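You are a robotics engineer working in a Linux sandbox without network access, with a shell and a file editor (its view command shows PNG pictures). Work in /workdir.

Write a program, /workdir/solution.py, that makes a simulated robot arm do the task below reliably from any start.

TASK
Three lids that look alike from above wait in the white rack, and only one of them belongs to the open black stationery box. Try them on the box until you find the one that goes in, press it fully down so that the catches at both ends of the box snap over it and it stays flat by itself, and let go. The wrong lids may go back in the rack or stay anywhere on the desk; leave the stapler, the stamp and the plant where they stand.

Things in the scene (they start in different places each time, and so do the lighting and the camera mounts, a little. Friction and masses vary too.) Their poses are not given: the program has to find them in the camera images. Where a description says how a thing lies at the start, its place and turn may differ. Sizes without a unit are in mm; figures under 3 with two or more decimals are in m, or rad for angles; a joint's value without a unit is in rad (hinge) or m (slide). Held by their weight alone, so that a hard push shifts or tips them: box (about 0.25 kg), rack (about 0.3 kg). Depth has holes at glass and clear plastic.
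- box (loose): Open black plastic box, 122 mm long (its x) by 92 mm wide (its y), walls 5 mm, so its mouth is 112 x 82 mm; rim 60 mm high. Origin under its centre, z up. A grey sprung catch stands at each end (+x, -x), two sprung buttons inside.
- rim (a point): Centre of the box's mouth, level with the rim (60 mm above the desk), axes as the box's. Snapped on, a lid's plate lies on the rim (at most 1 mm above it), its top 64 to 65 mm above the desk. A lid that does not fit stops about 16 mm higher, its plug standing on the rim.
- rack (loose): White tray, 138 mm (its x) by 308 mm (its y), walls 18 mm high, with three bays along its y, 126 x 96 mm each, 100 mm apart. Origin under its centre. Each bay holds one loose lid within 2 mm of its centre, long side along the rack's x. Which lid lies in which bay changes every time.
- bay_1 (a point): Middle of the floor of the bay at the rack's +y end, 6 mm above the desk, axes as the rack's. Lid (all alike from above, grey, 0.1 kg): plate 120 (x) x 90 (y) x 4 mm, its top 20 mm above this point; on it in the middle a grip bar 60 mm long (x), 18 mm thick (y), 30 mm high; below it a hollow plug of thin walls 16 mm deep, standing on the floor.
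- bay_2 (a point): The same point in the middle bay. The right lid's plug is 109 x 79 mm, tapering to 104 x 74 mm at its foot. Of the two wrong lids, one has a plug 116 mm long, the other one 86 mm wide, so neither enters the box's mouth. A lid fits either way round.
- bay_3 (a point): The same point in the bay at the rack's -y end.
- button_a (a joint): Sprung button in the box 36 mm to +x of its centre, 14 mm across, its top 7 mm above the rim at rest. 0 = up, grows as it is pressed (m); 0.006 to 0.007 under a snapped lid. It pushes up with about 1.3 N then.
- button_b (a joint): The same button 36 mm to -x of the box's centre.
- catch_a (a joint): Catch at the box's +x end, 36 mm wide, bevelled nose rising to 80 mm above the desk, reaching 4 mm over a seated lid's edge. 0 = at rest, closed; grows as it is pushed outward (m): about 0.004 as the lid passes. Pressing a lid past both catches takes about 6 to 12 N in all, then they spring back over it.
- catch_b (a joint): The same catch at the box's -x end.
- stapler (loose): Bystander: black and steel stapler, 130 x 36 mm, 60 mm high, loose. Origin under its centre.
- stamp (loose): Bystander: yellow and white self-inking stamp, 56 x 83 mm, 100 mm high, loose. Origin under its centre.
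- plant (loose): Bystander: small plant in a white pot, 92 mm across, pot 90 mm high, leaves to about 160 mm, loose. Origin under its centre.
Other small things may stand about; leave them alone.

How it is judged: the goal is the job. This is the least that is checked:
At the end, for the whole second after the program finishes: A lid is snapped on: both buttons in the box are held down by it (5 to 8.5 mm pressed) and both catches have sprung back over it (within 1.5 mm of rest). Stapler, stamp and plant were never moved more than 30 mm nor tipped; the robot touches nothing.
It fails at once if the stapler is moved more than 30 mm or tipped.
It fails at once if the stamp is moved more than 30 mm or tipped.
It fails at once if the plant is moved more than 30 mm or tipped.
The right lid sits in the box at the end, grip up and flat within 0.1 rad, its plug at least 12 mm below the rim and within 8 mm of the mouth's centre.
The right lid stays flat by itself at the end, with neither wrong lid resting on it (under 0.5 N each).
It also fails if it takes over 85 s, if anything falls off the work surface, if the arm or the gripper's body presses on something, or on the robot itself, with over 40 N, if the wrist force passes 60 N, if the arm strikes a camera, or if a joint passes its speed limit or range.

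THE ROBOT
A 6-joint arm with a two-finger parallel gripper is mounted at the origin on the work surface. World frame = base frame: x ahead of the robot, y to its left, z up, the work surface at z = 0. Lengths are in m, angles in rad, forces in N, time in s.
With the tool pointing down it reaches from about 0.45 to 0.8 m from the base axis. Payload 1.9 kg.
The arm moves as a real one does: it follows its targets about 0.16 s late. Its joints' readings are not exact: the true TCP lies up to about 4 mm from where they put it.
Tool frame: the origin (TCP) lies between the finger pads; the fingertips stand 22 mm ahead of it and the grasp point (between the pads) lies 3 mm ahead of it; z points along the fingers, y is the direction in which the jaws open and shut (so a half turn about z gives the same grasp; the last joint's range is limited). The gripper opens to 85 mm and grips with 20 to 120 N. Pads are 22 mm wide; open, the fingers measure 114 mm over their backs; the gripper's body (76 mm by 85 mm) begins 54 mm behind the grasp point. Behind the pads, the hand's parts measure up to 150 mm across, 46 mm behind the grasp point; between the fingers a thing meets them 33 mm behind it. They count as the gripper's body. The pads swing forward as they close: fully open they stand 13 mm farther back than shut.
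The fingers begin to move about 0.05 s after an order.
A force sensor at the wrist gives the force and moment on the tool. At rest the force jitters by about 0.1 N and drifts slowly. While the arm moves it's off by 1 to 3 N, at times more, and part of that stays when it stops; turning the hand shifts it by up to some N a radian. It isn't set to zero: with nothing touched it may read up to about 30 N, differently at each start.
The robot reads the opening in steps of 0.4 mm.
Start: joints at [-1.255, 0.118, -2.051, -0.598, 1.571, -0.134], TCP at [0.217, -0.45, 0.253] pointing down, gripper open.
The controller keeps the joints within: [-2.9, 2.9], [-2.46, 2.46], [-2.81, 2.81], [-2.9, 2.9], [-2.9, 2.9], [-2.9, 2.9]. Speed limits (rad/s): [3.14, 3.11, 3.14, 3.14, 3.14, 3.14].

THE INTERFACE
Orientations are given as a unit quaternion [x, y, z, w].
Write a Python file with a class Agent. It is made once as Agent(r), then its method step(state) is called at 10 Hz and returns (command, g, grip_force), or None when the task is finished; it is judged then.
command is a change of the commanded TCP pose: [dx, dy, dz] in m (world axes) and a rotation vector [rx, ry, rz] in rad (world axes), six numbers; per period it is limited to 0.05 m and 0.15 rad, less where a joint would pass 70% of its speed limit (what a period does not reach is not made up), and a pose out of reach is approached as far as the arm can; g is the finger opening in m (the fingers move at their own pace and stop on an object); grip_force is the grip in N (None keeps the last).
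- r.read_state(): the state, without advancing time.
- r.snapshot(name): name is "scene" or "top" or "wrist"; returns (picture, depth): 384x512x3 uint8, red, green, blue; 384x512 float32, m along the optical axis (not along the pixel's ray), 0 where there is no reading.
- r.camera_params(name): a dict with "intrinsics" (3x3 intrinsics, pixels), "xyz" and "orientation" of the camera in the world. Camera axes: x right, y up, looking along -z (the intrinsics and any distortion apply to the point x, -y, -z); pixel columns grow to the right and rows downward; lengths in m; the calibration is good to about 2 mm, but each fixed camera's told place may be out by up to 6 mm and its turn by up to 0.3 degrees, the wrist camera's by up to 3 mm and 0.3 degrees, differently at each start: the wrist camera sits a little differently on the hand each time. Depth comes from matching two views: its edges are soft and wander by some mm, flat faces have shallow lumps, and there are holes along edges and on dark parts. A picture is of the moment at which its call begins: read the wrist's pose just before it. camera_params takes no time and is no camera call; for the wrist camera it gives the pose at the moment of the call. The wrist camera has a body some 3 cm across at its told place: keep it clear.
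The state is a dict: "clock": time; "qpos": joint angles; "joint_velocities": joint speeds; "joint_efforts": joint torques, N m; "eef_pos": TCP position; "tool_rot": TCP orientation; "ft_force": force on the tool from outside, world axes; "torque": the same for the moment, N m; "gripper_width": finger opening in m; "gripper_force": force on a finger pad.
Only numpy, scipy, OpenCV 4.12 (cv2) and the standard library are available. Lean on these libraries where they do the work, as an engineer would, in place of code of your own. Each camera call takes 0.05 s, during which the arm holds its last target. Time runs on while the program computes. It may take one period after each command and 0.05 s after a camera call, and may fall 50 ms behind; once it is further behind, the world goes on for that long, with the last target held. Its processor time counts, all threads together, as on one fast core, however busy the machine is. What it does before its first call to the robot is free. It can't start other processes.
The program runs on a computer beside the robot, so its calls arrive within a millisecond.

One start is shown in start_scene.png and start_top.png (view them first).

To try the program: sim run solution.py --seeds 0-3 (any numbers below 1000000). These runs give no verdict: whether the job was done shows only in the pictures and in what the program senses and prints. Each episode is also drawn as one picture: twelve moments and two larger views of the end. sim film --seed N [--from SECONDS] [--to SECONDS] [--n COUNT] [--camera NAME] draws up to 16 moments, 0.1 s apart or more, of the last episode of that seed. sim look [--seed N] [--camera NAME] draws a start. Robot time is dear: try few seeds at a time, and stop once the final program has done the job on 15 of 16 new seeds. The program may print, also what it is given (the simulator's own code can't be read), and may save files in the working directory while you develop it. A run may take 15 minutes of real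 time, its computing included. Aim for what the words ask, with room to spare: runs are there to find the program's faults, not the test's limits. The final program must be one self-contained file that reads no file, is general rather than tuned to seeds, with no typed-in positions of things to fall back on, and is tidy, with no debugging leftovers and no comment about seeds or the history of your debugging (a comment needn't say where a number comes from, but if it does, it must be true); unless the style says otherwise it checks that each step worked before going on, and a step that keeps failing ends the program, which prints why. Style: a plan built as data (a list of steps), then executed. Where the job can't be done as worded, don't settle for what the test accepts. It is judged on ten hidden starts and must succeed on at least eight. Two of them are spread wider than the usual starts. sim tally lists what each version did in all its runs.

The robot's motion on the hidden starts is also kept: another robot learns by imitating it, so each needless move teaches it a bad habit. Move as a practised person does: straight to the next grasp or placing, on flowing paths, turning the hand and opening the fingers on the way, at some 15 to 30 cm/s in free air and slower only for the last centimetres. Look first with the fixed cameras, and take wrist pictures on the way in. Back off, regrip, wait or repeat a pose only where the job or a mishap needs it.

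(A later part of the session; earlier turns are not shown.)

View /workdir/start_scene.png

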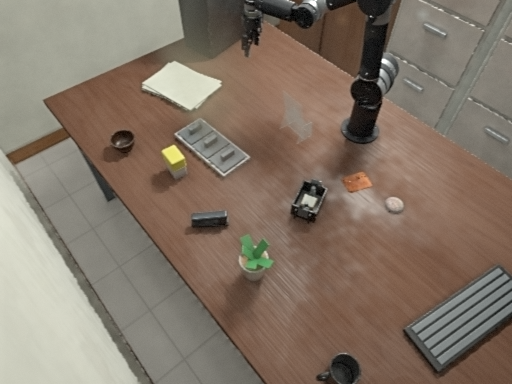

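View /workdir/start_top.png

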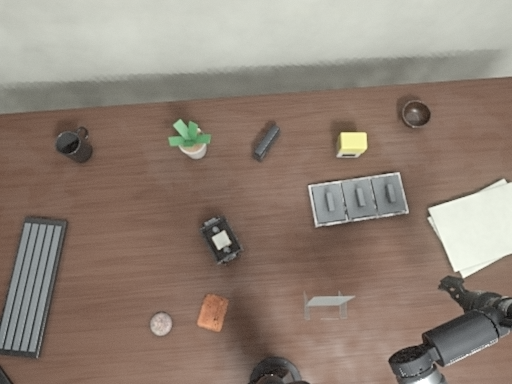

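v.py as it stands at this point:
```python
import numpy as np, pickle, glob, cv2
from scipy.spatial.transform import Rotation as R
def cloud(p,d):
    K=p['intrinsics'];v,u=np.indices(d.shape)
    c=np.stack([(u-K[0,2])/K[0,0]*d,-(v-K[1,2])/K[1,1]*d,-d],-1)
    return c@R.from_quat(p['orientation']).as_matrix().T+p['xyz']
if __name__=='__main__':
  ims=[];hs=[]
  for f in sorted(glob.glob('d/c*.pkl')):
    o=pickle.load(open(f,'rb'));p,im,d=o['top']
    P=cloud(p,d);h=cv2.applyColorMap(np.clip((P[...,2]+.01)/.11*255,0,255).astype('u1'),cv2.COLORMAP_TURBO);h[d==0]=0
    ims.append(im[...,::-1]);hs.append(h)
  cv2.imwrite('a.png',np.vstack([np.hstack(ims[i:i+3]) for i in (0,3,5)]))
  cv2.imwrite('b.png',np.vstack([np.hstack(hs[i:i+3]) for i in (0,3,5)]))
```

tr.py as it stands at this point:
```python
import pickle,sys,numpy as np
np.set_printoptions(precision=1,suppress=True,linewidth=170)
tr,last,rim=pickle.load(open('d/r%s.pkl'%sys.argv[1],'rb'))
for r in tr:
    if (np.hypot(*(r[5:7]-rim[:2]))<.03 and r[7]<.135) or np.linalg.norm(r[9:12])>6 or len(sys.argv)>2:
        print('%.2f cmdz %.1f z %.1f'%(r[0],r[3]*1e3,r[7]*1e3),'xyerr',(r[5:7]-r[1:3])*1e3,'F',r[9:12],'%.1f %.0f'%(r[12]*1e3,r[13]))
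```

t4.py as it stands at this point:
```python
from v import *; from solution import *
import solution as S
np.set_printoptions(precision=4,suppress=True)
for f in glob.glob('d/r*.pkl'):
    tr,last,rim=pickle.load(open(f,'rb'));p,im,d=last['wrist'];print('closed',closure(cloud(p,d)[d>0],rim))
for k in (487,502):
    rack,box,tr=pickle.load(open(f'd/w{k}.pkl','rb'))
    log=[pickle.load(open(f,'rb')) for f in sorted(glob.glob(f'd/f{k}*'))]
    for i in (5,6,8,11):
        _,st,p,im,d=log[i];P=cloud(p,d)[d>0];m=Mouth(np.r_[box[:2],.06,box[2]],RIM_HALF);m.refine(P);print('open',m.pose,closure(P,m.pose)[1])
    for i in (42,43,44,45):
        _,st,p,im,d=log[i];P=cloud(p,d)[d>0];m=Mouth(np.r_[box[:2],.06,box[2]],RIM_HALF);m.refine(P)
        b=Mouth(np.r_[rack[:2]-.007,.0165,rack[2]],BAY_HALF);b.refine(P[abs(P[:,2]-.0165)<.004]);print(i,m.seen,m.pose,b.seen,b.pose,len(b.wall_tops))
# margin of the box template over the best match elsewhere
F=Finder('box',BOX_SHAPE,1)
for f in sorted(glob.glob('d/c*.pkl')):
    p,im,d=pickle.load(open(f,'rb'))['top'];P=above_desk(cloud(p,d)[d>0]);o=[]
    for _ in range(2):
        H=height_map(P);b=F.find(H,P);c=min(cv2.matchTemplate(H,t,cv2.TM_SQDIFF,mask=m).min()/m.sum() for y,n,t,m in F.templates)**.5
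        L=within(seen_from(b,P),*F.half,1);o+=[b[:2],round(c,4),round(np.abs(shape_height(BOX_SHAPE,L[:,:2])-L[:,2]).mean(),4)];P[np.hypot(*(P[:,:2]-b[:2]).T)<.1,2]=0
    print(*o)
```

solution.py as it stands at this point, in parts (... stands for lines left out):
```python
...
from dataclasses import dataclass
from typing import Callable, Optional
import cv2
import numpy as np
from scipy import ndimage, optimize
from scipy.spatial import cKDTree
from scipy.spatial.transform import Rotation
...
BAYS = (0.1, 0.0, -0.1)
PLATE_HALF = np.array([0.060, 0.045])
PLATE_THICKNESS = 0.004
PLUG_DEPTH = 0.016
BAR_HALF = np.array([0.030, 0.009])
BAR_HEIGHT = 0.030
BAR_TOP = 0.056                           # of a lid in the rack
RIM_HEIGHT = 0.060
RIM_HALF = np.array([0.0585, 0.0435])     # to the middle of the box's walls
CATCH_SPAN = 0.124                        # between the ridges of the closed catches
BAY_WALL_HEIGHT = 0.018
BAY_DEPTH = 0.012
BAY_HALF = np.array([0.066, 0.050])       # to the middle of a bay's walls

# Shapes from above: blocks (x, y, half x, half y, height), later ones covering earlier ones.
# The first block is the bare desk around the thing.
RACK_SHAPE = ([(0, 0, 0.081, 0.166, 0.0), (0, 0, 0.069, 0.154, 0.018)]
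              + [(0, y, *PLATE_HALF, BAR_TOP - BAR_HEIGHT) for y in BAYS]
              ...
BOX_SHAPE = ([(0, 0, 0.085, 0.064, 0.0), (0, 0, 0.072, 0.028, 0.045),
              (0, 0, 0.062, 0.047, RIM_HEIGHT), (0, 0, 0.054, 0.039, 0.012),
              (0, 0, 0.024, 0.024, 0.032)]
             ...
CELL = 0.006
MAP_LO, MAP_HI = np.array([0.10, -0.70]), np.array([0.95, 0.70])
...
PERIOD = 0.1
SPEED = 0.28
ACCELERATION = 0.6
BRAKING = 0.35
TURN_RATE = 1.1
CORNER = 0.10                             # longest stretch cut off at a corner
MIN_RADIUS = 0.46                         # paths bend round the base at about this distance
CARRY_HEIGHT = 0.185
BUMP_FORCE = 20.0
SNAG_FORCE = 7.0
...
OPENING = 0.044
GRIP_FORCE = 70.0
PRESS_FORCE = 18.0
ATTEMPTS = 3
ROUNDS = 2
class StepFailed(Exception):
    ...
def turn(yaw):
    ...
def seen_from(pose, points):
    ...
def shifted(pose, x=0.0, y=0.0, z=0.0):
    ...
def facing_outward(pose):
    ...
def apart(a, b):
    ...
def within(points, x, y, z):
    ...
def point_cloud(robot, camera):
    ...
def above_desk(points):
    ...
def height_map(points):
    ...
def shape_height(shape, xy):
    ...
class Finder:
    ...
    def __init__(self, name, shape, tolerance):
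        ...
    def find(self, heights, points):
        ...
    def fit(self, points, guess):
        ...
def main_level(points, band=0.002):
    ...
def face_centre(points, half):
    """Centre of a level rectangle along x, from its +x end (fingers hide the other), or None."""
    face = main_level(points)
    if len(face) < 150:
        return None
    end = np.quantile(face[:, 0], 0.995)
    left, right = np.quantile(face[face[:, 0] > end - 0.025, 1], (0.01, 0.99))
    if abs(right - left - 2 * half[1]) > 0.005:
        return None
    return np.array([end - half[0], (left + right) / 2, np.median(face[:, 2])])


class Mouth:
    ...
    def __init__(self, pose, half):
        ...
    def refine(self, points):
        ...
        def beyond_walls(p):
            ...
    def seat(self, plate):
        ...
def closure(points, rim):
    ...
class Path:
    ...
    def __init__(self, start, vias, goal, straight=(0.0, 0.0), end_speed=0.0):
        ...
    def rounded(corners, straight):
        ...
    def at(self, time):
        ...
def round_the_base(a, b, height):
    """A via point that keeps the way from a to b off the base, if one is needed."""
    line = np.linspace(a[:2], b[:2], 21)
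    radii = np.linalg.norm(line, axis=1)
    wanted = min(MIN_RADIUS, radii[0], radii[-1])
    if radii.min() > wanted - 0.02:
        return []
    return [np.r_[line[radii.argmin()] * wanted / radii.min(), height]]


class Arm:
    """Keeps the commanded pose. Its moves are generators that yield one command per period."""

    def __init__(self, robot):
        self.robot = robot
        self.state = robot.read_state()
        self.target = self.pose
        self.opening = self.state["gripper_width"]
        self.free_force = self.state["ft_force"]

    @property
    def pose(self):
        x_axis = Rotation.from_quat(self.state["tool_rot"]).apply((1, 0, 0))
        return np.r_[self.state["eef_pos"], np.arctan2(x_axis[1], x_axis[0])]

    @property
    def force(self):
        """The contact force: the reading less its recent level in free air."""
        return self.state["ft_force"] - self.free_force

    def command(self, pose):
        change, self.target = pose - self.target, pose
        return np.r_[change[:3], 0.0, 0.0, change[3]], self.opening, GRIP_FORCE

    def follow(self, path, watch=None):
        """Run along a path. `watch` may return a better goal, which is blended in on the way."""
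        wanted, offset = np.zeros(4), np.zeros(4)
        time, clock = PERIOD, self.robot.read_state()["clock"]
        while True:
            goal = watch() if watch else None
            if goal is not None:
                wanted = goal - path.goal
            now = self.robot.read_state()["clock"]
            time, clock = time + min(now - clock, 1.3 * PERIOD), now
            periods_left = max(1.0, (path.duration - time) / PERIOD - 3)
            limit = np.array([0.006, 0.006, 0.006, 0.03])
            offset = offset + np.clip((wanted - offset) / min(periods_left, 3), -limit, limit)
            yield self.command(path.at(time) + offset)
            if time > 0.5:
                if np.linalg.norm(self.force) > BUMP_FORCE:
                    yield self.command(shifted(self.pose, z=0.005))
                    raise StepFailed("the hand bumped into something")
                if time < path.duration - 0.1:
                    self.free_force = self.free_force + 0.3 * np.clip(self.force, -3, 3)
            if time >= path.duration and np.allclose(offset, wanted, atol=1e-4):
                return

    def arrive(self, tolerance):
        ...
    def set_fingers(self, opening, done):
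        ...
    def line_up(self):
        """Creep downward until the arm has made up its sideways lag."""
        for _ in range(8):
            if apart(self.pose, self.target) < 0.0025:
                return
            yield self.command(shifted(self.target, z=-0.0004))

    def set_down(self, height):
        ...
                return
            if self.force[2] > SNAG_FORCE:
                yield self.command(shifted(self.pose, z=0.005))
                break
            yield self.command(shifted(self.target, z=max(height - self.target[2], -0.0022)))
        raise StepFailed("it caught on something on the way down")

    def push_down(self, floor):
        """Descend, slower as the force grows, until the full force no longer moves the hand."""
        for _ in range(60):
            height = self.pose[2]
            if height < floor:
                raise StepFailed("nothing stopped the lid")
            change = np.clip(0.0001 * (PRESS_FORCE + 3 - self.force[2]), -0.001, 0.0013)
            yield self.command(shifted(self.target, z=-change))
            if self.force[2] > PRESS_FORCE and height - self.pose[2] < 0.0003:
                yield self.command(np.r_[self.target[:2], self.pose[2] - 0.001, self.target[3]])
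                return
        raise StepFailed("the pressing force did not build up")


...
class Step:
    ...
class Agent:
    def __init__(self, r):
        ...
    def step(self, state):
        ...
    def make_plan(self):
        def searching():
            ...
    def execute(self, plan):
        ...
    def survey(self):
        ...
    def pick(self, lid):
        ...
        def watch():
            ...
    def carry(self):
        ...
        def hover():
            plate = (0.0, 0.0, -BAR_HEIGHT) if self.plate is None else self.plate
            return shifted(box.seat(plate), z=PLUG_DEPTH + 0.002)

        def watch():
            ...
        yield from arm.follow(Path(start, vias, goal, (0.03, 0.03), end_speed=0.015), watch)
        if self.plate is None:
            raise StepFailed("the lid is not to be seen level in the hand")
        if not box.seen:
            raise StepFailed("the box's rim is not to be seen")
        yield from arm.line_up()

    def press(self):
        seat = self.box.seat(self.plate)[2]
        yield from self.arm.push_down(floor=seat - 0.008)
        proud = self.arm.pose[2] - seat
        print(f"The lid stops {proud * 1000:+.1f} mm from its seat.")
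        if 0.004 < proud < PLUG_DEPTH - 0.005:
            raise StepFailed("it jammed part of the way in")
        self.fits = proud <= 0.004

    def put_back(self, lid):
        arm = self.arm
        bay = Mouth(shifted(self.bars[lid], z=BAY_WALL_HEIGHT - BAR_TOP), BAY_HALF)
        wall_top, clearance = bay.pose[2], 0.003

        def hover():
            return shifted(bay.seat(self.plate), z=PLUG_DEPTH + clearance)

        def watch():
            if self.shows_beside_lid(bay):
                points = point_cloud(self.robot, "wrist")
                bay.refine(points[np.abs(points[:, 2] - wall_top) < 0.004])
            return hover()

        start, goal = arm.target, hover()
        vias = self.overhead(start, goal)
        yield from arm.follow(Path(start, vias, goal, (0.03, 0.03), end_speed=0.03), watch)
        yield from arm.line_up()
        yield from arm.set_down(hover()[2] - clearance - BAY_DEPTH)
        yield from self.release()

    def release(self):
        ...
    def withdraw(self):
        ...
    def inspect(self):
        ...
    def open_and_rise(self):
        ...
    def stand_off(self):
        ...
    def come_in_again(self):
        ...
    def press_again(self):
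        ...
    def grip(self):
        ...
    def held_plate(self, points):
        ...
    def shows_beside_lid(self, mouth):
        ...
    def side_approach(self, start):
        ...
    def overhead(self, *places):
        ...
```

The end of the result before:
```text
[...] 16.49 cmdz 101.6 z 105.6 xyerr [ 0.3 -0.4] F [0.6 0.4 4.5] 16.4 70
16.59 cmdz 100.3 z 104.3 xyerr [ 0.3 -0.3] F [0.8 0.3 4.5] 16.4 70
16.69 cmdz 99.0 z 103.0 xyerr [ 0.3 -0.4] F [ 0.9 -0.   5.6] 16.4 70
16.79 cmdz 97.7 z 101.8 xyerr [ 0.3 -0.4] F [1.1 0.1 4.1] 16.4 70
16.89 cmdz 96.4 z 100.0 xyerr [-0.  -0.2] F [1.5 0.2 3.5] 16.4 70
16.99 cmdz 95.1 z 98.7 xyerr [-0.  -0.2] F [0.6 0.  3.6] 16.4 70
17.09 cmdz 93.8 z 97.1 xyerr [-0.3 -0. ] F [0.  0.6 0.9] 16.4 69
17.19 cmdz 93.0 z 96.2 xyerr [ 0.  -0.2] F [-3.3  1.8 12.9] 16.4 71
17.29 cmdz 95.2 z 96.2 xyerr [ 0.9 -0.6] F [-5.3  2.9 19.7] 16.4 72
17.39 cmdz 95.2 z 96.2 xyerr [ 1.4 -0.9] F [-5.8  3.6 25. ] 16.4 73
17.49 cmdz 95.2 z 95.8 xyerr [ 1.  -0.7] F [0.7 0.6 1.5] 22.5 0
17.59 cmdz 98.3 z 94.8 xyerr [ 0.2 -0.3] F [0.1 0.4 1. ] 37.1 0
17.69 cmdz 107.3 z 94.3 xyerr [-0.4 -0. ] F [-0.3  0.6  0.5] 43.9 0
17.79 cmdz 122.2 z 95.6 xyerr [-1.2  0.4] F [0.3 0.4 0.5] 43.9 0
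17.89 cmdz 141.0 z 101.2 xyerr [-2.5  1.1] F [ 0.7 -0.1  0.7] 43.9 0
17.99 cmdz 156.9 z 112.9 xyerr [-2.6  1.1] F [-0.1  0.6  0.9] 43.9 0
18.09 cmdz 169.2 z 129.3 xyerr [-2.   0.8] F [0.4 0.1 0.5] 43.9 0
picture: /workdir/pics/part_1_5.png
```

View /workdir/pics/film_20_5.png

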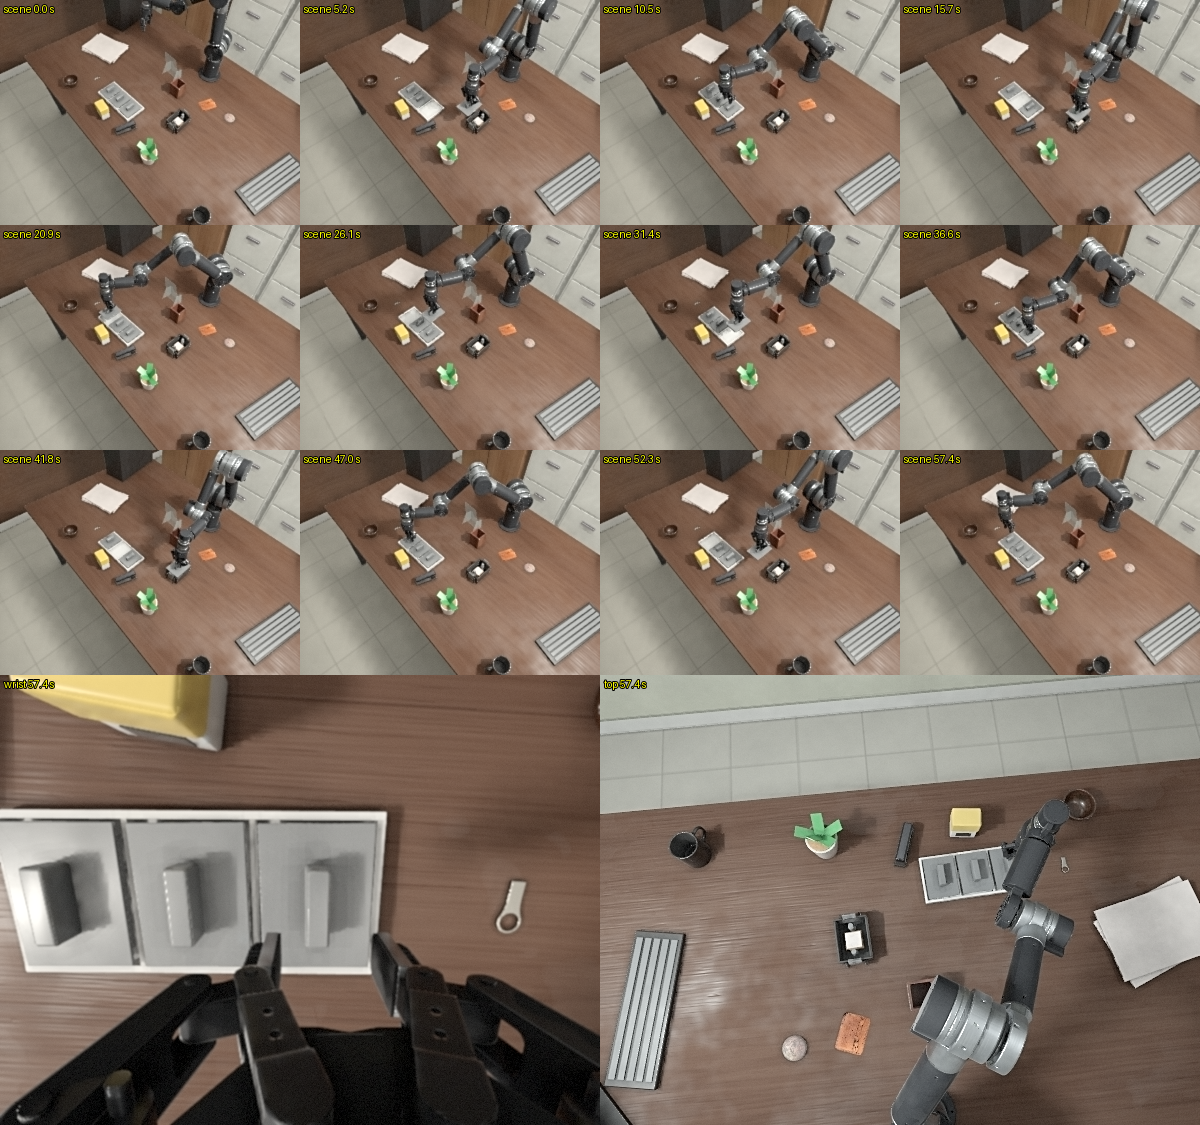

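```bash
cd /workdir; cat > t5.py <<'E'
from v import *; from solution import *
np.set_printoptions(precision=2,suppress=True,linewidth=170)
def samp(p,im,pose,L):
    W=np.c_[L[:,:2]@turn(pose[3]).T,L[:,2]]+pose[:3];c=(W-p['xyz'])@R.from_quat(p['orientation']).as_matrix();K=p['intrinsics']
    u=K[0,2]+K[0,0]*c[:,0]/-c[:,2];v=K[1,2]-K[1,1]*c[:,1]/-c[:,2]
    return np.stack([ndimage.map_coordinates(im[...,k].astype(float),[v,u],order=1) for k in range(3)],-1)
def edge(p,im,pose,ax,at,along,z=0,w=.003):
    t=np.arange(-w,w,.0001);a,b=np.meshgrid(at+t,along);L=np.c_[a.ravel(),b.ravel(),a.ravel()*0+z]
    if ax:L=L[:,[1,0,2]]
    g=np.linalg.norm(ndimage.gaussian_filter1d(samp(p,im,pose,L).reshape(len(along),-1,3).mean(0),5,axis=0,order=1),axis=1);return t[g.argmax()]*1e3
for k in (487,502):
    rack,box,tr=pickle.load(open(f'd/w{k}.pkl','rb'))
    log=[pickle.load(open(f,'rb')) for f in sorted(glob.glob(f'd/f{k}*'))]
    for i in (6,11,43,44):
        _,st,p,im,d=log[i];P=cloud(p,d)[d>0];m=Mouth(np.r_[box[:2],.06,box[2]],RIM_HALF);m.refine(P);L=seen_from(m.pose,P)
        b=[within(L-(s*.036,0,.007),.012,.012,.002).mean(0)*1e3 for s in(1,-1)]
        al=np.r_[np.linspace(-.04,-.031,10),np.linspace(.031,.04,10)]
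        print(k,i,'buttons',*b,'rgb inner x edges',np.array([edge(p,im,m.pose,0,s*.056,al,w=.0025) for s in(1,-1)]))
        if i==11:
            for s in (1,-1):
                Q=L[abs(L[:,1])<.014]*(s,1,1);print(np.array([np.quantile(np.r_[0,Q[abs(Q[:,0]-x)<.0005,2]],.9)*1e3 for x in np.arange(.055,.069,.001)]))
        if i>40:
            x=R.from_quat(st['tool_rot']).as_matrix()[:,0];h=np.r_[st['eef_pos']-(0,0,.03),np.arctan2(x[1],x[0])]
            Q=within(seen_from(h,P),.08,.06,.01);e=face_centre(Q,PLATE_HALF);c=shifted(h,*e);F=main_level(Q)
            print('   plate',e*1e3,'w',np.ptp(np.quantile(F[F[:,0]>.035,1],(.002,.998)))*1e3,'rgb front',edge(p,im,c,0,.06,np.linspace(-.03,.02,30)),'sides',np.array([edge(p,im,c,1,s*.045,np.linspace(.03,.055,20)) for s in (1,-1)]), 'tilt',np.linalg.lstsq(np.c_[F[:,:2],F[:,0]*0+1],F[:,2],rcond=None)[0][:2]*1e3)
E
python3 t5.py
```

```text
487 6 buttons [-0.33  0.17 -0.1 ] [ 0.22 -0.15  0.16] rgb inner x edges [-1.3 -1.2]
487 11 buttons [-0.09  0.46 -0.15] [0.38 0.12 0.25] rgb inner x edges [-1.1 -0.9]
[  2.47   8.44  10.77  12.74  14.51  16.78  18.57  20.24  20.29  18.19   9.7    9.6    9.25   3.74 -50.1 ]
[-9.86 -1.08  6.58 10.52 12.61 15.51 18.17 19.73 20.23 19.96 18.83 17.29 16.74 22.54 14.61]
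487 43 buttons [-0.13 -0.39 -0.1 ] [ 0.47 -0.36  0.24] rgb inner x edges [ 1.3 -0. ]
   plate [-3.72  1.62 -1.19] w 87.99411481060196 rgb front 0.09999999999999462 sides [0.1 0.3] tilt [-5.66  0.25]
487 44 buttons [-0.43 -0.36 -0.01] [ 0.28 -0.56  0.3 ] rgb inner x edges [-1.5 -0.2]
   plate [-3.73  1.57 -1.18] w 87.76014481675952 rgb front 0.19999999999999446 sides [ 0.3 -0.3] tilt [-5.2   0.31]
502 6 buttons [-0.37  0.29 -0.12] [-0.07  0.15  0.18] rgb inner x edges [-1.4 -1. ]
502 11 buttons [-0.09 -0.05 -0.17] [ 0.47 -0.55  0.11] rgb inner x edges [-1.3 -0.7]
[  3.13   8.63  11.08  13.16  15.17  17.15  19.    20.48  20.24  16.45   9.51   9.57   8.93   5.12 -58.78]
[-0.96 -0.24  6.86 10.24 12.65 14.95 17.07 19.38 20.17 19.9  18.59 17.46 16.07  0.   14.11]
502 43 buttons [nan nan nan] [nan nan nan] rgb inner x edges [-2.5 -0.2]
   plate [-10.87  -1.08  -1.45] w 88.10131472987395 rgb front 0.5999999999999938 sides [0.1 0.5] tilt [-1.06 -4.11]
502 44 buttons [-0.84  0.2  -0.03] [-0.44  0.37  0.29] rgb inner x edges [-0.7 -0.6]
   plate [-10.94  -1.02  -1.46] w 87.74069701359915 rgb front 0.6999999999999936 sides [-0.   0.4] tilt [-1.42 -3.5 ]
/workdir/t5.py:16: RuntimeWarning: Mean of empty slice.
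  b=[within(L-(s*.036,0,.007),.012,.012,.002).mean(0)*1e3 for s in(1,-1)]
numpy/_core/_methods.py:136: RuntimeWarning: invalid value encountered in divide
  ret = um.true_divide(
```

```bash
cd /workdir; python3 - <<'E'
s=open('solution.py').read()
def rep(a,b,new):
    global s
    i=s.index(a); j=s.index(b,i); s=s[:i]+new+s[j:]
def sub(a,b):
    global s
    assert s.count(a)==1,a; s=s.replace(a,b)
sub("BAY_WALL_HEIGHT = 0.018\n","CATCH_RISE = 0.020                        # of the ridges above the rim\nBAY_WALL_HEIGHT = 0.018\n")
sub("# Motion.\n","EDGE_LOSS = 0.0008                        # what the depth's soft edges take off a face\n\n# Motion.\n")
sub("np.quantile(face[:, 0], 0.995)","np.quantile(face[:, 0], 0.995) + EDGE_LOSS")
sub("abs(right - left - 2 * half[1]) > 0.005","abs(right - left - 2 * (half[1] - EDGE_LOSS)) > 0.006")
sub('''self.free_force = self.state["ft_force"]''','''self.free_load = np.r_[self.state["ft_force"], self.state["torque"]]''')
rep("    def force(self)","    def command",'''    def load(self):
        """Force and moment of contact: the readings less their recent level in free air."""
        return np.r_[self.state["ft_force"], self.state["torque"]] - self.free_load

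    @property
    def force(self):
        return self.load[:3]

''')
sub("self.free_force = self.free_force + 0.3 * np.clip(self.force, -3, 3)","self.free_load += 0.3 * np.clip(self.load, -3, 3)")
sub("< 0.0025:\n                return\n            yield self.command(shifted(self.target, z=-0.0004))","< 0.002:\n                return\n            yield self.command(shifted(self.target, z=-0.0003))")
sub('''def push_down(self, floor):
        """Descend, slower as the force grows, until the full force no longer moves the hand."""''','''def push_down(self, floor, slide=lambda: 0.0):
        """Descend, slower as the force grows, until the full force no longer moves the hand.

        While `slide` returns a shift along the hand's x axis, that is made instead.
        """''')
sub('''            change = np.clip(0.0001''','''            if shift := slide():
                yield self.command(shifted(self.target, x=shift, z=0.0005))
                continue
            change = np.clip(0.0001''')
sub("z=PLUG_DEPTH + 0.002)","z=CATCH_RISE + 0.001)")
rep("    def press(self)","    def put_back",'''    def press(self):
        arm, seat = self.arm, self.box.seat(self.plate)

        def off_the_catch():
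            """A plate that lands on a catch's ridge slides away from the end that bears the load."""
            along = seen_from(seat, arm.target[None])[0, 0]
            pitch = arm.load[3:5] @ turn(seat[3])[:, 1]
            on_ridge = arm.pose[2] - seat[2] > CATCH_RISE - 0.002 and arm.force[2] > SNAG_FORCE
            shift = np.copysign(0.0007, pitch)
            return shift if on_ridge and abs(along + shift) < 0.004 else 0.0

        yield from arm.push_down(seat[2] - 0.008, off_the_catch)
        proud = arm.pose[2] - seat[2]
        print(f"The lid stops {proud * 1000:+.1f} mm from its seat.")
        self.fits = proud < 0.004
        if not self.fits and abs(proud - PLUG_DEPTH) > 0.004:
            raise StepFailed("it is neither seated nor standing on the rim")

''')
open('solution.py','w').write(s)
w=open('wrap.txt').read().replace("st['gripper_force']]","st['gripper_force'],s.arm.load[3:5]@turn(s.arm.pose[3]),s.arm.load[:2]@turn(s.arm.pose[3])]")
open('wrap.txt','w').write(w)
for n,o in (('p',.0028),('m',-.0028)):
    open(f'dbg_{n}.py','w').write(s.replace("shifted(box.seat(plate), z=",f"shifted(box.seat(plate), x={o}, z=").replace("abs(along + shift)",f"abs(along + shift - {o})")+w.replace("d/r%s",f"d/r{n}%s"))
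t=open('tr.py').read().replace("r[13]))","r[13]),'M(cNm)',r[14:16]*100,'Floc',r[16:])");open('tr.py','w').write(t)
E
sim run dbg_p.py --seeds 3 | grep -v '  mouth\|  face'; sim run dbg_m.py --seeds 3| grep -v '  mouth\|  face'; python3 tr.py p508_214; echo; python3 tr.py m508_214
```

```text
seed 3: ran (62.25 s, 0.1 s of it while the program computed)
  peaks (forces smoothed over 0.04 s; joint_speed as a share of its limit): {'wrist_N': 26.1, 'joint_speed': 0.2}
  printed:
    ID 508_214 [0.5085 0.2144 0.06   0.2955] [ 0.61   -0.2159  0.056   0.1017]
    The lid stops +17.0 mm from its seat.
    The lid stops +16.0 mm from its seat.
    The lid stops +16.1 mm from its seat.
    The lid stops +15.1 mm from its seat.
    The lid stops +16.0 mm from its seat.
    The lid stops +16.2 mm from its seat.
    Stopped: none of the lids went in.
seed 3 drawn, picture: /workdir/pics/film_21_3.png
1 run
seed 3: ran (10.5 s, 0.1 s of it while the program computed)
  peaks (forces smoothed over 0.04 s; joint_speed as a share of its limit): {'wrist_N': 27.6, 'joint_speed': 0.2}
  printed:
    ID 508_214 [0.5085 0.2144 0.06   0.2955] [ 0.61   -0.2159  0.056   0.1017]
    The lid stops -0.2 mm from its seat.
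    Gap under the plate 1.2 mm, catches spread by 0.4 mm.
    The lid is snapped on.
seed 3 drawn, picture: /workdir/pics/film_22_3.png
1 run
5.75 cmdz 115.6 z 130.5 xyerr [ 0.2 -1.7] F [-0.1  0.3 -0.2] 16.4 70 M(cNm) [-2.8  0.5] Floc [0.  0.3]
5.85 cmdz 114.3 z 123.0 xyerr [ 0.3 -1.5] F [-0.7 -0.1 -0.7] 16.4 70 M(cNm) [-3.5 -0.7] Floc [-0.7  0.1]
5.95 cmdz 113.0 z 118.6 xyerr [ 0.3 -1.1] F [-0.4 -0.1 -0.4] 16.4 70 M(cNm) [-2.7 -0.2] Floc [-0.4  0. ]
6.05 cmdz 111.7 z 116.5 xyerr [ 0.3 -0.7] F [-0.7 -0.4 -0. ] 16.4 70 M(cNm) [-2.6 -0.2] Floc [-0.8 -0.1]
6.15 cmdz 110.4 z 115.0 xyerr [ 0.3 -0.4] F [-0.7 -0.2 -0.5] 16.4 70 M(cNm) [-3.2  0.1] Floc [-0.7  0.1]
6.25 cmdz 109.1 z 113.9 xyerr [ 0.6 -0.2] F [-2.4 -0.9  4.8] 16.4 71 M(cNm) [-8.9  3.8] Floc [-2.5 -0.2]
6.35 cmdz 109.6 z 113.3 xyerr [1.8 0.2] F [-2.3 -0.7  8.4] 16.4 71 M(cNm) [-13.2 -14. ] Floc [-2.4 -0. ]
6.45 cmdz 110.1 z 112.8 xyerr [3.1 0.6] F [-2.6 -1.3 11.7] 16.4 72 M(cNm) [-11.5 -23. ] Floc [-2.9 -0.5]
6.55 cmdz 110.6 z 112.6 xyerr [3.6 0.8] F [-2.6 -1.4 12.8] 16.4 72 M(cNm) [-11.6 -30.6] Floc [-2.9 -0.6]
6.65 cmdz 110.0 z 112.4 xyerr [3.2 0.6] F [-2.2 -1.1 15.6] 16.4 72 M(cNm) [-13.8 -49.8] Floc [-2.4 -0.4]
6.75 cmdz 109.7 z 112.2 xyerr [2.8 0.5] F [-1.9 -1.  17.6] 16.4 72 M(cNm) [-14.  -65.1] Floc [-2.1 -0.4]
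6.85 cmdz 109.3 z 112.2 xyerr [2.6 0.5] F [-2.1 -1.3 17.4] 16.4 72 M(cNm) [-15.3 -67.5] Floc [-2.4 -0.6]
6.95 cmdz 108.9 z 112.2 xyerr [2.6 0.5] F [-2.1 -1.2 16.7] 16.4 72 M(cNm) [-15.4 -64.3] Floc [-2.4 -0.5]
7.05 cmdz 108.4 z 112.2 xyerr [2.6 0.4] F [-2.  -1.2 16.3] 16.4 72 M(cNm) [-15.1 -59.5] Floc [-2.2 -0.6]
7.15 cmdz 107.8 z 112.3 xyerr [2.5 0.4] F [-1.8 -1.3 15. ] 16.4 72 M(cNm) [-14.6 -54.4] Floc [-2.1 -0.7]
7.25 cmdz 107.1 z 112.3 xyerr [2.6 0.5] F [-1.8 -1.3 14. ] 16.4 72 M(cNm) [-15.5 -48.2] Floc [-2.1 -0.7]
7.35 cmdz 106.5 z 112.2 xyerr [2.6 0.5] F [-2.4 -1.4 14.8] 16.4 72 M(cNm) [-15.4 -50.1] Floc [-2.7 -0.6]
7.45 cmdz 106.1 z 112.0 xyerr [2.9 0.6] F [-2.3 -1.3 16.8] 16.4 72 M(cNm) [-13.2 -56.7] Floc [-2.6 -0.5]
7.55 cmdz 110.7 z 111.7 xyerr [3.2 0.7] F [-2.4 -1.4 18. ] 16.4 73 M(cNm) [-11.3 -63. ] Floc [-2.7 -0.6]
7.65 cmdz 113.7 z 111.6 xyerr [3.3 0.7] F [-2.4 -1.4 18. ] 16.4 72 M(cNm) [ -7.8 -68. ] Floc [-2.7 -0.6]
7.75 cmdz 122.7 z 111.8 xyerr [3.  0.6] F [-2.4 -1.1 15.2] 16.4 72 M(cNm) [ -8.3 -57.7] Floc [-2.6 -0.4]
7.85 cmdz 137.7 z 113.1 xyerr [1.6 0.2] F [ 1.4 -0.5  4.3] 16.4 70 M(cNm) [ -5.8 -20. ] Floc [ 1.2 -0.9]
7.95 cmdz 154.6 z 115.7 xyerr [-2.6  2.1] F [-1.3 -0.  -1.2] 16.4 70 M(cNm) [-2.7  2.6] Floc [-1.2  0.4]
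8.05 cmdz 168.0 z 126.3 xyerr [-6.6 12.9] F [-0.4 -0.7 -0.7] 16.4 70 M(cNm) [-3.6  0.1] Floc [-0.5 -0.6]
15.60 cmdz 115.4 z 127.9 xyerr [ 3.2 -3.2] F [ 0.2 -0.1 -1.3] 16.4 71 M(cNm) [-3. -1.] Floc [ 0.2 -0.1]
15.70 cmdz 115.1 z 121.5 xyerr [ 2.4 -2.5] F [ 0.4 -1.  -0.1] 16.4 71 M(cNm) [-3.  10.7] Floc [ 0.1 -1. ]
15.80 cmdz 114.8 z 118.1 xyerr [ 1.4 -1.7] F [-0.8 -0.9  0.2] 16.4 71 M(cNm) [-4.5 17.4] Floc [-1.  -0.7]
15.90 cmdz 113.5 z 117.2 xyerr [ 1.  -0.9] F [-1.3 -0.8  0.5] 16.4 71 M(cNm) [-5.7 17.2] Floc [-1.5 -0.4]
16.00 cmdz 112.2 z 116.5 xyerr [ 0.7 -0.5] F [-0.7 -1.1  0.8] 16.4 71 M(cNm) [-4.5 17.2] Floc [-1.  -0.8]
16.10 cmdz 110.9 z 115.4 xyerr [ 0.5 -0.2] F [-0.3 -0.3 -0.6] 16.4 71 M(cNm) [-2.7  2.4] Floc [-0.3 -0.2]
16.20 cmdz 109.6 z 113.7 xyerr [ 0.3 -0.2] F [-0.  -0.4 -0.1] 16.4 71 M(cNm) [-2.5 -0.7] Floc [-0.2 -0.4]
16.30 cmdz 108.3 z 112.2 xyerr [ 0.1 -0.2] F [ 0.  -0.6  0.4] 16.4 71 M(cNm) [-1.9  0.5] Floc [-0.1 -0.6]
16.40 cmdz 107.0 z 110.8 xyerr [ 0.1 -0.2] F [-1.2 -1.   0.6] 16.4 71 M(cNm) [-2. 11.] Floc [-1.5 -0.6]
16.50 cmdz 105.9 z 110.4 xyerr [0.7 0. ] F [-3.9 -1.6 10.6] 16.4 72 M(cNm) [-15.3  76.8] Floc [-4.3 -0.4]
16.60 cmdz 109.4 z 110.4 xyerr [1.4 0.3] F [-6.4 -2.  18.3] 16.4 73 M(cNm) [-17.  134.7] Floc [-6.7  0. ]
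16.70 cmdz 112.4 z 110.4 xyerr [2.  0.4] F [-7.  -2.6 22.4] 16.4 74 M(cNm) [-19.7 162.3] Floc [-7.5 -0.4]
16.80 cmdz 121.4 z 110.4 xyerr [1.9 0.4] F [-2.8 -1.4 14. ] 16.4 73 M(cNm) [-17.3  84.8] Floc [-3.  -0.5]
16.90 cmdz 136.4 z 110.5 xyerr [0.5 0. ] F [0.2 0.1 0.2] 16.4 71 M(cNm) [-7.  -3.8] Floc [0.2 0.1]
17.00 cmdz 153.7 z 113.9 xyerr [-2.9  2.1] F [ 0.3 -0.3 -1.5] 16.4 71 M(cNm) [ -2.8 -13.3] Floc [ 0.2 -0.4]
17.10 cmdz 167.4 z 125.6 xyerr [-5.7 13.2] F [ 0.2  0.4 -0.2] 16.4 71 M(cNm) [-3.2 -0.9] Floc [0.3 0.3]
25.25 cmdz 115.1 z 132.4 xyerr [ 3.3 -3.2] F [ 0.4 -0.3 -1.2] 16.4 70 M(cNm) [-3.1  0.4] Floc [ 0.3 -0.4]
25.35 cmdz 114.8 z 127.4 xyerr [ 5.1 -2.3] F [-2.2 -2.9 19.3] 16.4 73 M(cNm) [-27.6 -66. ] Floc [-2.9 -2.2]
25.45 cmdz 114.5 z 125.3 xyerr [ 6.4 -1.8] F [-2.7 -0.2  5. ] 16.4 71 M(cNm) [ 7.9 85.2] Floc [-2.6  0.6]
25.55 cmdz 114.2 z 119.6 xyerr [ 3.2 -2.4] F [-1.5 -1.1  1.3] 16.4 71 M(cNm) [-8.3 21.4] Floc [-1.7 -0.6]
25.65 cmdz 113.9 z 117.7 xyerr [ 2.2 -1.8] F [ 0.8 -1.4  3.3] 16.4 71 M(cNm) [-24.1 -14.1] Floc [ 0.3 -1.5]
25.75 cmdz 112.6 z 116.6 xyerr [ 1.5 -1.2] F [ 0.6 -0.5  2. ] 16.4 71 M(cNm) [-16.7 -26.7] Floc [ 0.5 -0.6]
25.85 cmdz 111.3 z 115.6 xyerr [ 0.9 -0.7] F [ 1.1 -1.   2.4] 16.4 71 M(cNm) [-15.6 -33.1] Floc [ 0.8 -1.3]
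25.95 cmdz 110.0 z 114.4 xyerr [ 0.6 -0.3] F [ 0.9 -0.7  2.1] 16.4 71 M(cNm) [ -9.8 -32.4] Floc [ 0.6 -0.9]
26.05 cmdz 108.7 z 112.6 xyerr [ 0.1 -0.2] F [ 0.7 -0.5  0.8] 16.4 71 M(cNm) [ -5.2 -23.1] Floc [ 0.6 -0.7]
26.15 cmdz 107.4 z 111.3 xyerr [ 0.1 -0.1] F [-0.1 -0.2  5.7] 16.4 71 M(cNm) [-12.3  27.8] Floc [-0.2 -0.1]
26.25 cmdz 106.6 z 110.8 xyerr [0.6 0. ] F [-2.7 -1.3 13. ] 16.4 72 M(cNm) [-16.  123.8] Floc [-3.  -0.5]
26.35 cmdz 106.1 z 110.3 xyerr [1.1 0.2] F [-2.3 -1.4 16. ] 16.4 73 M(cNm) [-17.1 139.1] Floc [-2.6 -0.7]
26.45 cmdz 109.2 z 110.2 xyerr [1.7 0.3] F [-6.8 -2.8 23.9] 16.4 74 M(cNm) [-20.3 212.5] Floc [-7.3 -0.7]
26.55 cmdz 112.2 z 110.2 xyerr [1.9 0.4] F [-8.  -3.4 25.5] 16.4 74 M(cNm) [-22.1 233.1] Floc [-8.6 -1. ]
26.65 cmdz 121.2 z 110.2 xyerr [1.9 0.4] F [-3.9 -2.1 17.9] 16.4 74 M(cNm) [-19.2 148.7] Floc [-4.3 -0.9]
26.75 cmdz 136.2 z 110.7 xyerr [0.8 0.1] F [2.  0.1 4.8] 16.4 72 M(cNm) [ -8.1 -10.6] Floc [ 2.  -0.5]
26.85 cmdz 153.6 z 113.2 xyerr [-3.   2.1] F [-0.3 -0.6 -3.5] 16.4 71 M(cNm) [-4.3  0.7] Floc [-0.4 -0.5]
26.95 cmdz 167.3 z 124.3 xyerr [-6.1 13.1] F [-0.1 -0.4 -1.6] 16.4 71 M(cNm) [-2.8 -2. ] Floc [-0.2 -0.3]
35.15 cmdz 115.5 z 130.7 xyerr [-0.4 -0.3] F [ 0.1 -0.6  0.3] 16.4 70 M(cNm) [-2.5 -0.5] Floc [-0.1 -0.6]
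35.25 cmdz 114.2 z 123.2 xyerr [-0.3 -0.2] F [-0.  -0.3 -1. ] 16.4 70 M(cNm) [-3.   0.3] Floc [-0.1 -0.3]
35.35 cmdz 112.9 z 118.7 xyerr [-0.1 -0.2] F [ 0.9 -0.7 -0. ] 16.4 70 M(cNm) [-2.9 -0.7] Floc [ 0.6 -0.9]
35.45 cmdz 111.6 z 116.5 xyerr [ 0.1 -0.1] F [-0.  -0.5 -0.1] 16.4 70 M(cNm) [-3.5 -0.5] Floc [-0.2 -0.5]
35.55 cmdz 110.3 z 115.0 xyerr [ 0.2 -0.1] F [-0.4 -0.4  0.5] 16.4 70 M(cNm) [-3.3  0.1] Floc [-0.5 -0.2]
35.65 cmdz 109.0 z 113.9 xyerr [0.5 0. ] F [-1.6 -1.2  5. ] 16.4 71 M(cNm) [-2.7  3.8] Floc [-1.9 -0.7]
35.75 cmdz 109.5 z 113.2 xyerr [1.8 0.4] F [-1.4 -1.8  8.7] 16.4 71 M(cNm) [ -0.5 -14.3] Floc [-1.8 -1.3]
35.85 cmdz 110.0 z 112.7 xyerr [3.  0.8] F [-2.1 -1.2 11.2] 16.4 71 M(cNm) [  1.2 -26.5] Floc [-2.4 -0.5]
35.95 cmdz 110.5 z 112.5 xyerr [3.5 0.9] F [-2.1 -1.2 13. ] 16.4 72 M(cNm) [  0.6 -35. ] Floc [-2.3 -0.5]
36.05 cmdz 109.9 z 112.2 xyerr [3.  0.8] F [-1.7 -1.4 15. ] 16.4 72 M(cNm) [ -0.6 -55.4] Floc [-2.  -0.8]
36.15 cmdz 109.5 z 112.0 xyerr [2.6 0.7] F [-1.8 -1.1 17.2] 16.4 72 M(cNm) [ -1.2 -72.4] Floc [-2.  -0.5]
36.25 cmdz 109.1 z 112.0 xyerr [2.5 0.6] F [-1.5 -1.  17.1] 16.4 72 M(cNm) [ -1.4 -72.7] Floc [-1.7 -0.5]
36.35 cmdz 108.7 z 112.0 xyerr [2.4 0.6] F [-1.5 -1.1 16.7] 16.4 72 M(cNm) [ -1.3 -68.8] Floc [-1.8 -0.6]
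36.45 cmdz 108.2 z 112.1 xyerr [2.4 0.6] F [-1.5 -1.4 15.9] 16.4 72 M(cNm) [ -1.4 -64.1] Floc [-1.8 -0.9]
36.55 cmdz 107.6 z 112.1 xyerr [2.4 0.6] F [-1.7 -1.2 14.9] 16.4 72 M(cNm) [ -0.7 -58.5] Floc [-2.  -0.7]
36.65 cmdz 106.9 z 112.2 xyerr [2.5 0.6] F [-1.7 -1.2 13.9] 16.4 72 M(cNm) [ -1.4 -51.7] Floc [-2.  -0.7]
36.75 cmdz 106.3 z 112.0 xyerr [2.6 0.7] F [-1.7 -1.3 15. ] 16.4 72 M(cNm) [ -0.8 -57.5] Floc [-2.  -0.7]
36.85 cmdz 105.9 z 111.8 xyerr [2.9 0.8] F [-2.1 -1.1 16.6] 16.4 72 M(cNm) [ -0.5 -65.1] Floc [-2.3 -0.5]
36.95 cmdz 110.5 z 111.5 xyerr [3.2 0.8] F [-1.8 -1.1 18. ] 16.4 72 M(cNm) [  0.8 -70.2] Floc [-2.1 -0.5]
37.05 cmdz 113.6 z 109.6 xyerr [1.9 0.5] F [ 1.1 -0.9  0.3] 16.4 70 M(cNm) [ -1.8 -23.6] Floc [ 0.8 -1.2]
37.15 cmdz 122.6 z 107.9 xyerr [-0.  -0.1] F [ 1.9 -0.5  1.7] 16.4 70 M(cNm) [ -3.6 -21.9] Floc [ 1.6 -1. ]
37.25 cmdz 137.5 z 109.5 xyerr [-1.5 -0.5] F [ 0.9 -0.1 -0.5] 16.4 70 M(cNm) [ -3.6 -10.4] Floc [ 0.8 -0.4]
37.35 cmdz 154.5 z 115.6 xyerr [-3.5  2. ] F [ 0.4 -0.6 -0.2] 16.4 70 M(cNm) [-3.8  1.1] Floc [ 0.3 -0.7]
37.45 cmdz 167.9 z 128.0 xyerr [-6.1 13.3] F [ 1.  -1.1  0.7] 16.4 70 M(cNm) [-2.8 -1.2] Floc [ 0.6 -1.4]
45.00 cmdz 115.4 z 128.2 xyerr [ 3.2 -3.2] F [-0.2  0.1 -0.3] 16.4 71 M(cNm) [-3.6  0. ] Floc [-0.2  0.1]
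45.10 cmdz 115.1 z 121.6 xyerr [ 2.4 -2.5] F [-1.3 -1.1  0.4] 16.4 71 M(cNm) [-3.3 20. ] Floc [-1.6 -0.7]
45.20 cmdz 114.8 z 118.2 xyerr [ 1.4 -1.7] F [-1.  -0.8  0.6] 16.4 71 M(cNm) [-4.8 17.1] Floc [-1.2 -0.5]
45.30 cmdz 113.5 z 117.2 xyerr [ 1.  -0.9] F [-0.7 -0.8  0.7] 16.4 71 M(cNm) [-6.5 15.9] Floc [-0.8 -0.5]
45.40 cmdz 112.2 z 116.5 xyerr [ 0.7 -0.5] F [-1.  -0.6  1.2] 16.4 71 M(cNm) [-5.  17.7] Floc [-1.1 -0.2]
45.50 cmdz 110.9 z 115.4 xyerr [ 0.5 -0.2] F [-0.8  0.   0.7] 16.4 71 M(cNm) [-2.4  2.7] Floc [-0.8  0.3]
45.60 cmdz 109.6 z 113.7 xyerr [ 0.3 -0.2] F [-0.6 -0.2  0.3] 16.4 71 M(cNm) [-2.7 -0.2] Floc [-0.6  0. ]
45.70 cmdz 108.3 z 112.2 xyerr [ 0.1 -0.2] F [-0.4 -0.4  0.2] 16.4 71 M(cNm) [-2.8 -0. ] Floc [-0.5 -0.3]
45.80 cmdz 107.0 z 110.8 xyerr [ 0.1 -0.2] F [-0.5 -0.4  0.9] 16.4 71 M(cNm) [-2.6 11.6] Floc [-0.6 -0.2]
45.90 cmdz 106.0 z 110.5 xyerr [0.7 0. ] F [-4.5 -1.7 11.4] 16.4 72 M(cNm) [-13.5  82. ] Floc [-4.7 -0.3]
46.00 cmdz 109.4 z 110.4 xyerr [1.5 0.3] F [-6.  -2.1 19.3] 16.4 73 M(cNm) [-15.6 137.5] Floc [-6.3 -0.2]
46.10 cmdz 112.4 z 110.4 xyerr [2.  0.4] F [-7.1 -2.6 22.4] 16.4 74 M(cNm) [-17.4 164.3] Floc [-7.5 -0.4]
46.20 cmdz 121.4 z 110.4 xyerr [1.9 0.4] F [-3.2 -1.4 14.9] 16.4 73 M(cNm) [-16.   86.1] Floc [-3.5 -0.4]
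46.30 cmdz 136.4 z 110.6 xyerr [0.5 0. ] F [0.2 0.1 0.5] 16.4 71 M(cNm) [-6.2 -3.3] Floc [0.2 0.1]
46.40 cmdz 153.7 z 113.9 xyerr [-2.9  2.1] F [-0.2  0.1 -1.3] 16.4 71 M(cNm) [ -2.7 -12.9] Floc [-0.2  0.2]
46.50 cmdz 167.4 z 125.6 xyerr [-5.8 13.2] F [-0.3 -0.  -0.6] 16.4 71 M(cNm) [-2.5 -0.8] Floc [-0.3  0. ]
54.65 cmdz 115.1 z 132.8 xyerr [ 3.3 -3.2] F [ 0.5  0.6 -0.3] 16.4 70 M(cNm) [-3.4  0. ] Floc [0.6 0.4]
54.75 cmdz 114.8 z 124.8 xyerr [ 3.  -2.8] F [-0.9  0.7  0.7] 16.4 71 M(cNm) [-4.3 25.1] Floc [-0.6  1. ]
54.85 cmdz 114.5 z 119.5 xyerr [ 1.9 -2.1] F [-0.  -0.3  3. ] 16.4 71 M(cNm) [-9.   0.8] Floc [-0.1 -0.3]
54.95 cmdz 114.2 z 117.9 xyerr [ 1.7 -1.2] F [ 0.9 -1.   3.6] 16.4 71 M(cNm) [-20.1  -0.1] Floc [ 0.6 -1.2]
55.05 cmdz 112.9 z 117.0 xyerr [ 1.3 -0.7] F [ 0.7 -1.   4.1] 16.4 71 M(cNm) [-20.3  -2.2] Floc [ 0.4 -1.1]
55.15 cmdz 111.6 z 116.3 xyerr [ 1.  -0.3] F [ 1.  -0.6  4.3] 16.4 71 M(cNm) [-13.8  -7. ] Floc [ 0.8 -0.9]
55.25 cmdz 110.3 z 114.7 xyerr [ 0.4 -0.2] F [ 1.1 -0.2  1.3] 16.4 71 M(cNm) [ -4.9 -20. ] Floc [ 1.  -0.5]
55.35 cmdz 109.0 z 112.8 xyerr [ 0.1 -0.2] F [ 1.3 -0.1  2.1] 16.4 71 M(cNm) [ -4.  -23.6] Floc [ 1.2 -0.5]
55.45 cmdz 107.7 z 111.4 xyerr [ 0.  -0.1] F [1.5 0.5 1.7] 16.4 71 M(cNm) [ -2.5 -22.8] Floc [1.5 0.1]
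55.55 cmdz 106.6 z 110.3 xyerr [ 0.2 -0.1] F [-2.  -0.4  9.8] 16.4 72 M(cNm) [-6.9 36.9] Floc [-2.   0.1]
55.65 cmdz 106.1 z 110.3 xyerr [1.  0.1] F [-4.6 -0.9 16.1] 16.4 73 M(cNm) [ -3.5 103.3] Floc [-4.7  0.4]
55.75 cmdz 109.3 z 110.3 xyerr [1.6 0.3] F [-7.3 -1.7 23. ] 16.4 74 M(cNm) [ -1.3 168.3] Floc [-7.5  0.4]
55.85 cmdz 112.3 z 110.3 xyerr [1.9 0.4] F [-8.2 -2.4 25.3] 16.4 74 M(cNm) [ -2. 189.] Floc [-8.6  0.1]
55.95 cmdz 121.3 z 110.3 xyerr [1.9 0.4] F [-2.6 -0.2 16.6] 16.4 73 M(cNm) [ 1.6 82.7] Floc [-2.5  0.5]
56.05 cmdz 136.3 z 110.4 xyerr [ 0.5 -0. ] F [1.9 0.1 1.1] 16.4 71 M(cNm) [ -5.1 -25.3] Floc [ 1.8 -0.4]
56.15 cmdz 153.6 z 113.2 xyerr [-3.2  2. ] F [ 0.3 -0.2 -3.4] 16.4 70 M(cNm) [-3.7 -8.2] Floc [ 0.3 -0.2]
56.25 cmdz 167.4 z 124.7 xyerr [-6. 13.] F [ 0.5 -0.3 -0.7] 16.4 70 M(cNm) [-3.5 -1.1] Floc [ 0.4 -0.4]

5.75 cmdz 115.6 z 130.4 xyerr [ 0.2 -1.7] F [-0.1  0.3 -0.2] 16.4 70 M(cNm) [-2.8  0.4] Floc [0.  0.4]
5.85 cmdz 114.3 z 123.0 xyerr [ 0.2 -1.5] F [-0.7 -0.1 -0.7] 16.4 70 M(cNm) [-3.5 -0.7] Floc [-0.7  0.1]
5.95 cmdz 113.0 z 118.7 xyerr [ 0.3 -1.1] F [-0.4 -0.1 -0.4] 16.4 70 M(cNm) [-2.7 -0.3] Floc [-0.4  0. ]
6.05 cmdz 111.7 z 116.5 xyerr [ 0.3 -0.7] F [-0.7 -0.4 -0. ] 16.4 70 M(cNm) [-2.6 -0.1] Floc [-0.8 -0.1]
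6.15 cmdz 110.4 z 115.0 xyerr [ 0.4 -0.4] F [-0.7 -0.2 -0.5] 16.4 70 M(cNm) [-3.2  0.2] Floc [-0.7  0.1]
6.25 cmdz 109.1 z 113.5 xyerr [ 0.3 -0.3] F [-0.3  0.   0.5] 16.4 70 M(cNm) [ -3.1 -10.4] Floc [-0.3  0.1]
6.35 cmdz 107.8 z 112.2 xyerr [ 0.5 -0.2] F [0.5 0.7 0.3] 16.4 70 M(cNm) [ -3.2 -16.6] Floc [0.6 0.5]
6.45 cmdz 106.5 z 110.7 xyerr [ 0.3 -0.2] F [ 0.3 -0.1  0.7] 16.4 70 M(cNm) [ -2.8 -15.5] Floc [ 0.3 -0.2]
6.55 cmdz 105.2 z 109.2 xyerr [ 0.2 -0.2] F [0.3 0.1 0.3] 16.4 70 M(cNm) [ -2.1 -16.3] Floc [0.3 0. ]
6.65 cmdz 103.9 z 107.9 xyerr [ 0.2 -0.2] F [-0.4  0.2  2.6] 16.4 70 M(cNm) [-2.8 -0.9] Floc [-0.3  0.3]
6.75 cmdz 102.6 z 106.8 xyerr [ 0.3 -0.1] F [-0.3  0.2  3.4] 16.4 70 M(cNm) [-2.1  1.3] Floc [-0.2  0.3]
6.85 cmdz 101.3 z 105.5 xyerr [ 0.3 -0.1] F [-0.8 -0.2  3.6] 16.4 70 M(cNm) [-2.9  0.6] Floc [-0.8  0.1]
6.95 cmdz 100.0 z 104.1 xyerr [ 0.3 -0.1] F [-0.8  0.1  4.1] 16.4 70 M(cNm) [-2.8  0.4] Floc [-0.7  0.3]
7.05 cmdz 98.7 z 102.8 xyerr [ 0.3 -0.1] F [-0.4 -0.1  5.2] 16.4 70 M(cNm) [-2.7  0.3] Floc [-0.4  0. ]
7.15 cmdz 97.4 z 101.5 xyerr [ 0.3 -0.1] F [-0.2 -0.2  5.1] 16.4 71 M(cNm) [-2.6  0.7] Floc [-0.3 -0.1]
7.25 cmdz 96.1 z 100.3 xyerr [ 0.4 -0.1] F [-0.5 -0.3  6.6] 16.4 71 M(cNm) [-3.1  5.7] Floc [-0.6 -0.2]
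7.35 cmdz 94.8 z 98.6 xyerr [ 0.1 -0.2] F [-0.4 -0.1  2.8] 16.4 70 M(cNm) [ -3.5 -10. ] Floc [-0.4  0. ]
7.45 cmdz 93.5 z 97.1 xyerr [-0.  -0.2] F [-0.4 -0.   3.8] 16.4 70 M(cNm) [-3.6 -2.3] Floc [-0.4  0.1]
7.55 cmdz 92.2 z 95.6 xyerr [-0.2 -0.3] F [ 0.9  0.1 -1.6] 16.4 70 M(cNm) [ -4.5 -24.7] Floc [ 0.9 -0.2]
7.65 cmdz 90.9 z 94.5 xyerr [-0.1 -0.3] F [-3.4 -1.1  8.6] 16.4 71 M(cNm) [-10.9  43.8] Floc [-3.6 -0. ]
7.75 cmdz 90.5 z 94.4 xyerr [ 0.6 -0. ] F [-6.1 -1.8 16.9] 16.4 72 M(cNm) [-11.6 113. ] Floc [-6.4  0.1]
7.85 cmdz 93.4 z 94.4 xyerr [1.3 0.2] F [-8.4 -2.8 25. ] 16.4 73 M(cNm) [-10.7 171.5] Floc [-8.8 -0.2]
7.95 cmdz 93.4 z 94.4 xyerr [1.7 0.3] F [-9.  -2.7 26.5] 16.4 74 M(cNm) [-10.1 185.5] Floc [-9.4  0.1]
8.05 cmdz 93.4 z 93.8 xyerr [1.2 0.1] F [-0.6 -0.5  1.5] 22.5 0 M(cNm) [-3.6  1.6] Floc [-0.7 -0.3]
8.15 cmdz 96.4 z 92.7 xyerr [ 0.2 -0.2] F [-0.6 -0.3  0.7] 37.1 0 M(cNm) [-2.9 -0.2] Floc [-0.6 -0.1]
8.25 cmdz 105.4 z 92.1 xyerr [-0.4 -0.3] F [-0.6  0.   0.1] 43.9 0 M(cNm) [-3.3 -0.5] Floc [-0.6  0.2]
8.35 cmdz 120.4 z 93.4 xyerr [-1.1 -0.6] F [-0.  -0.3  0.2] 43.9 0 M(cNm) [-2.5 -1.3] Floc [-0.1 -0.2]
8.45 cmdz 139.2 z 99.2 xyerr [-2.4 -0.9] F [-0.5 -0.4 -0.2] 43.9 0 M(cNm) [-2.8  0.5] Floc [-0.6 -0.2]
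8.55 cmdz 155.0 z 111.2 xyerr [-2.5 -0.9] F [ 0.2 -0.4 -0.2] 43.9 0 M(cNm) [-3.1 -0.9] Floc [ 0.1 -0.4]
8.65 cmdz 167.4 z 127.7 xyerr [-2.  -0.8] F [-0.2  0.4  0.9] 43.9 0 M(cNm) [-2.  -0.5] Floc [-0.   0.4]
```

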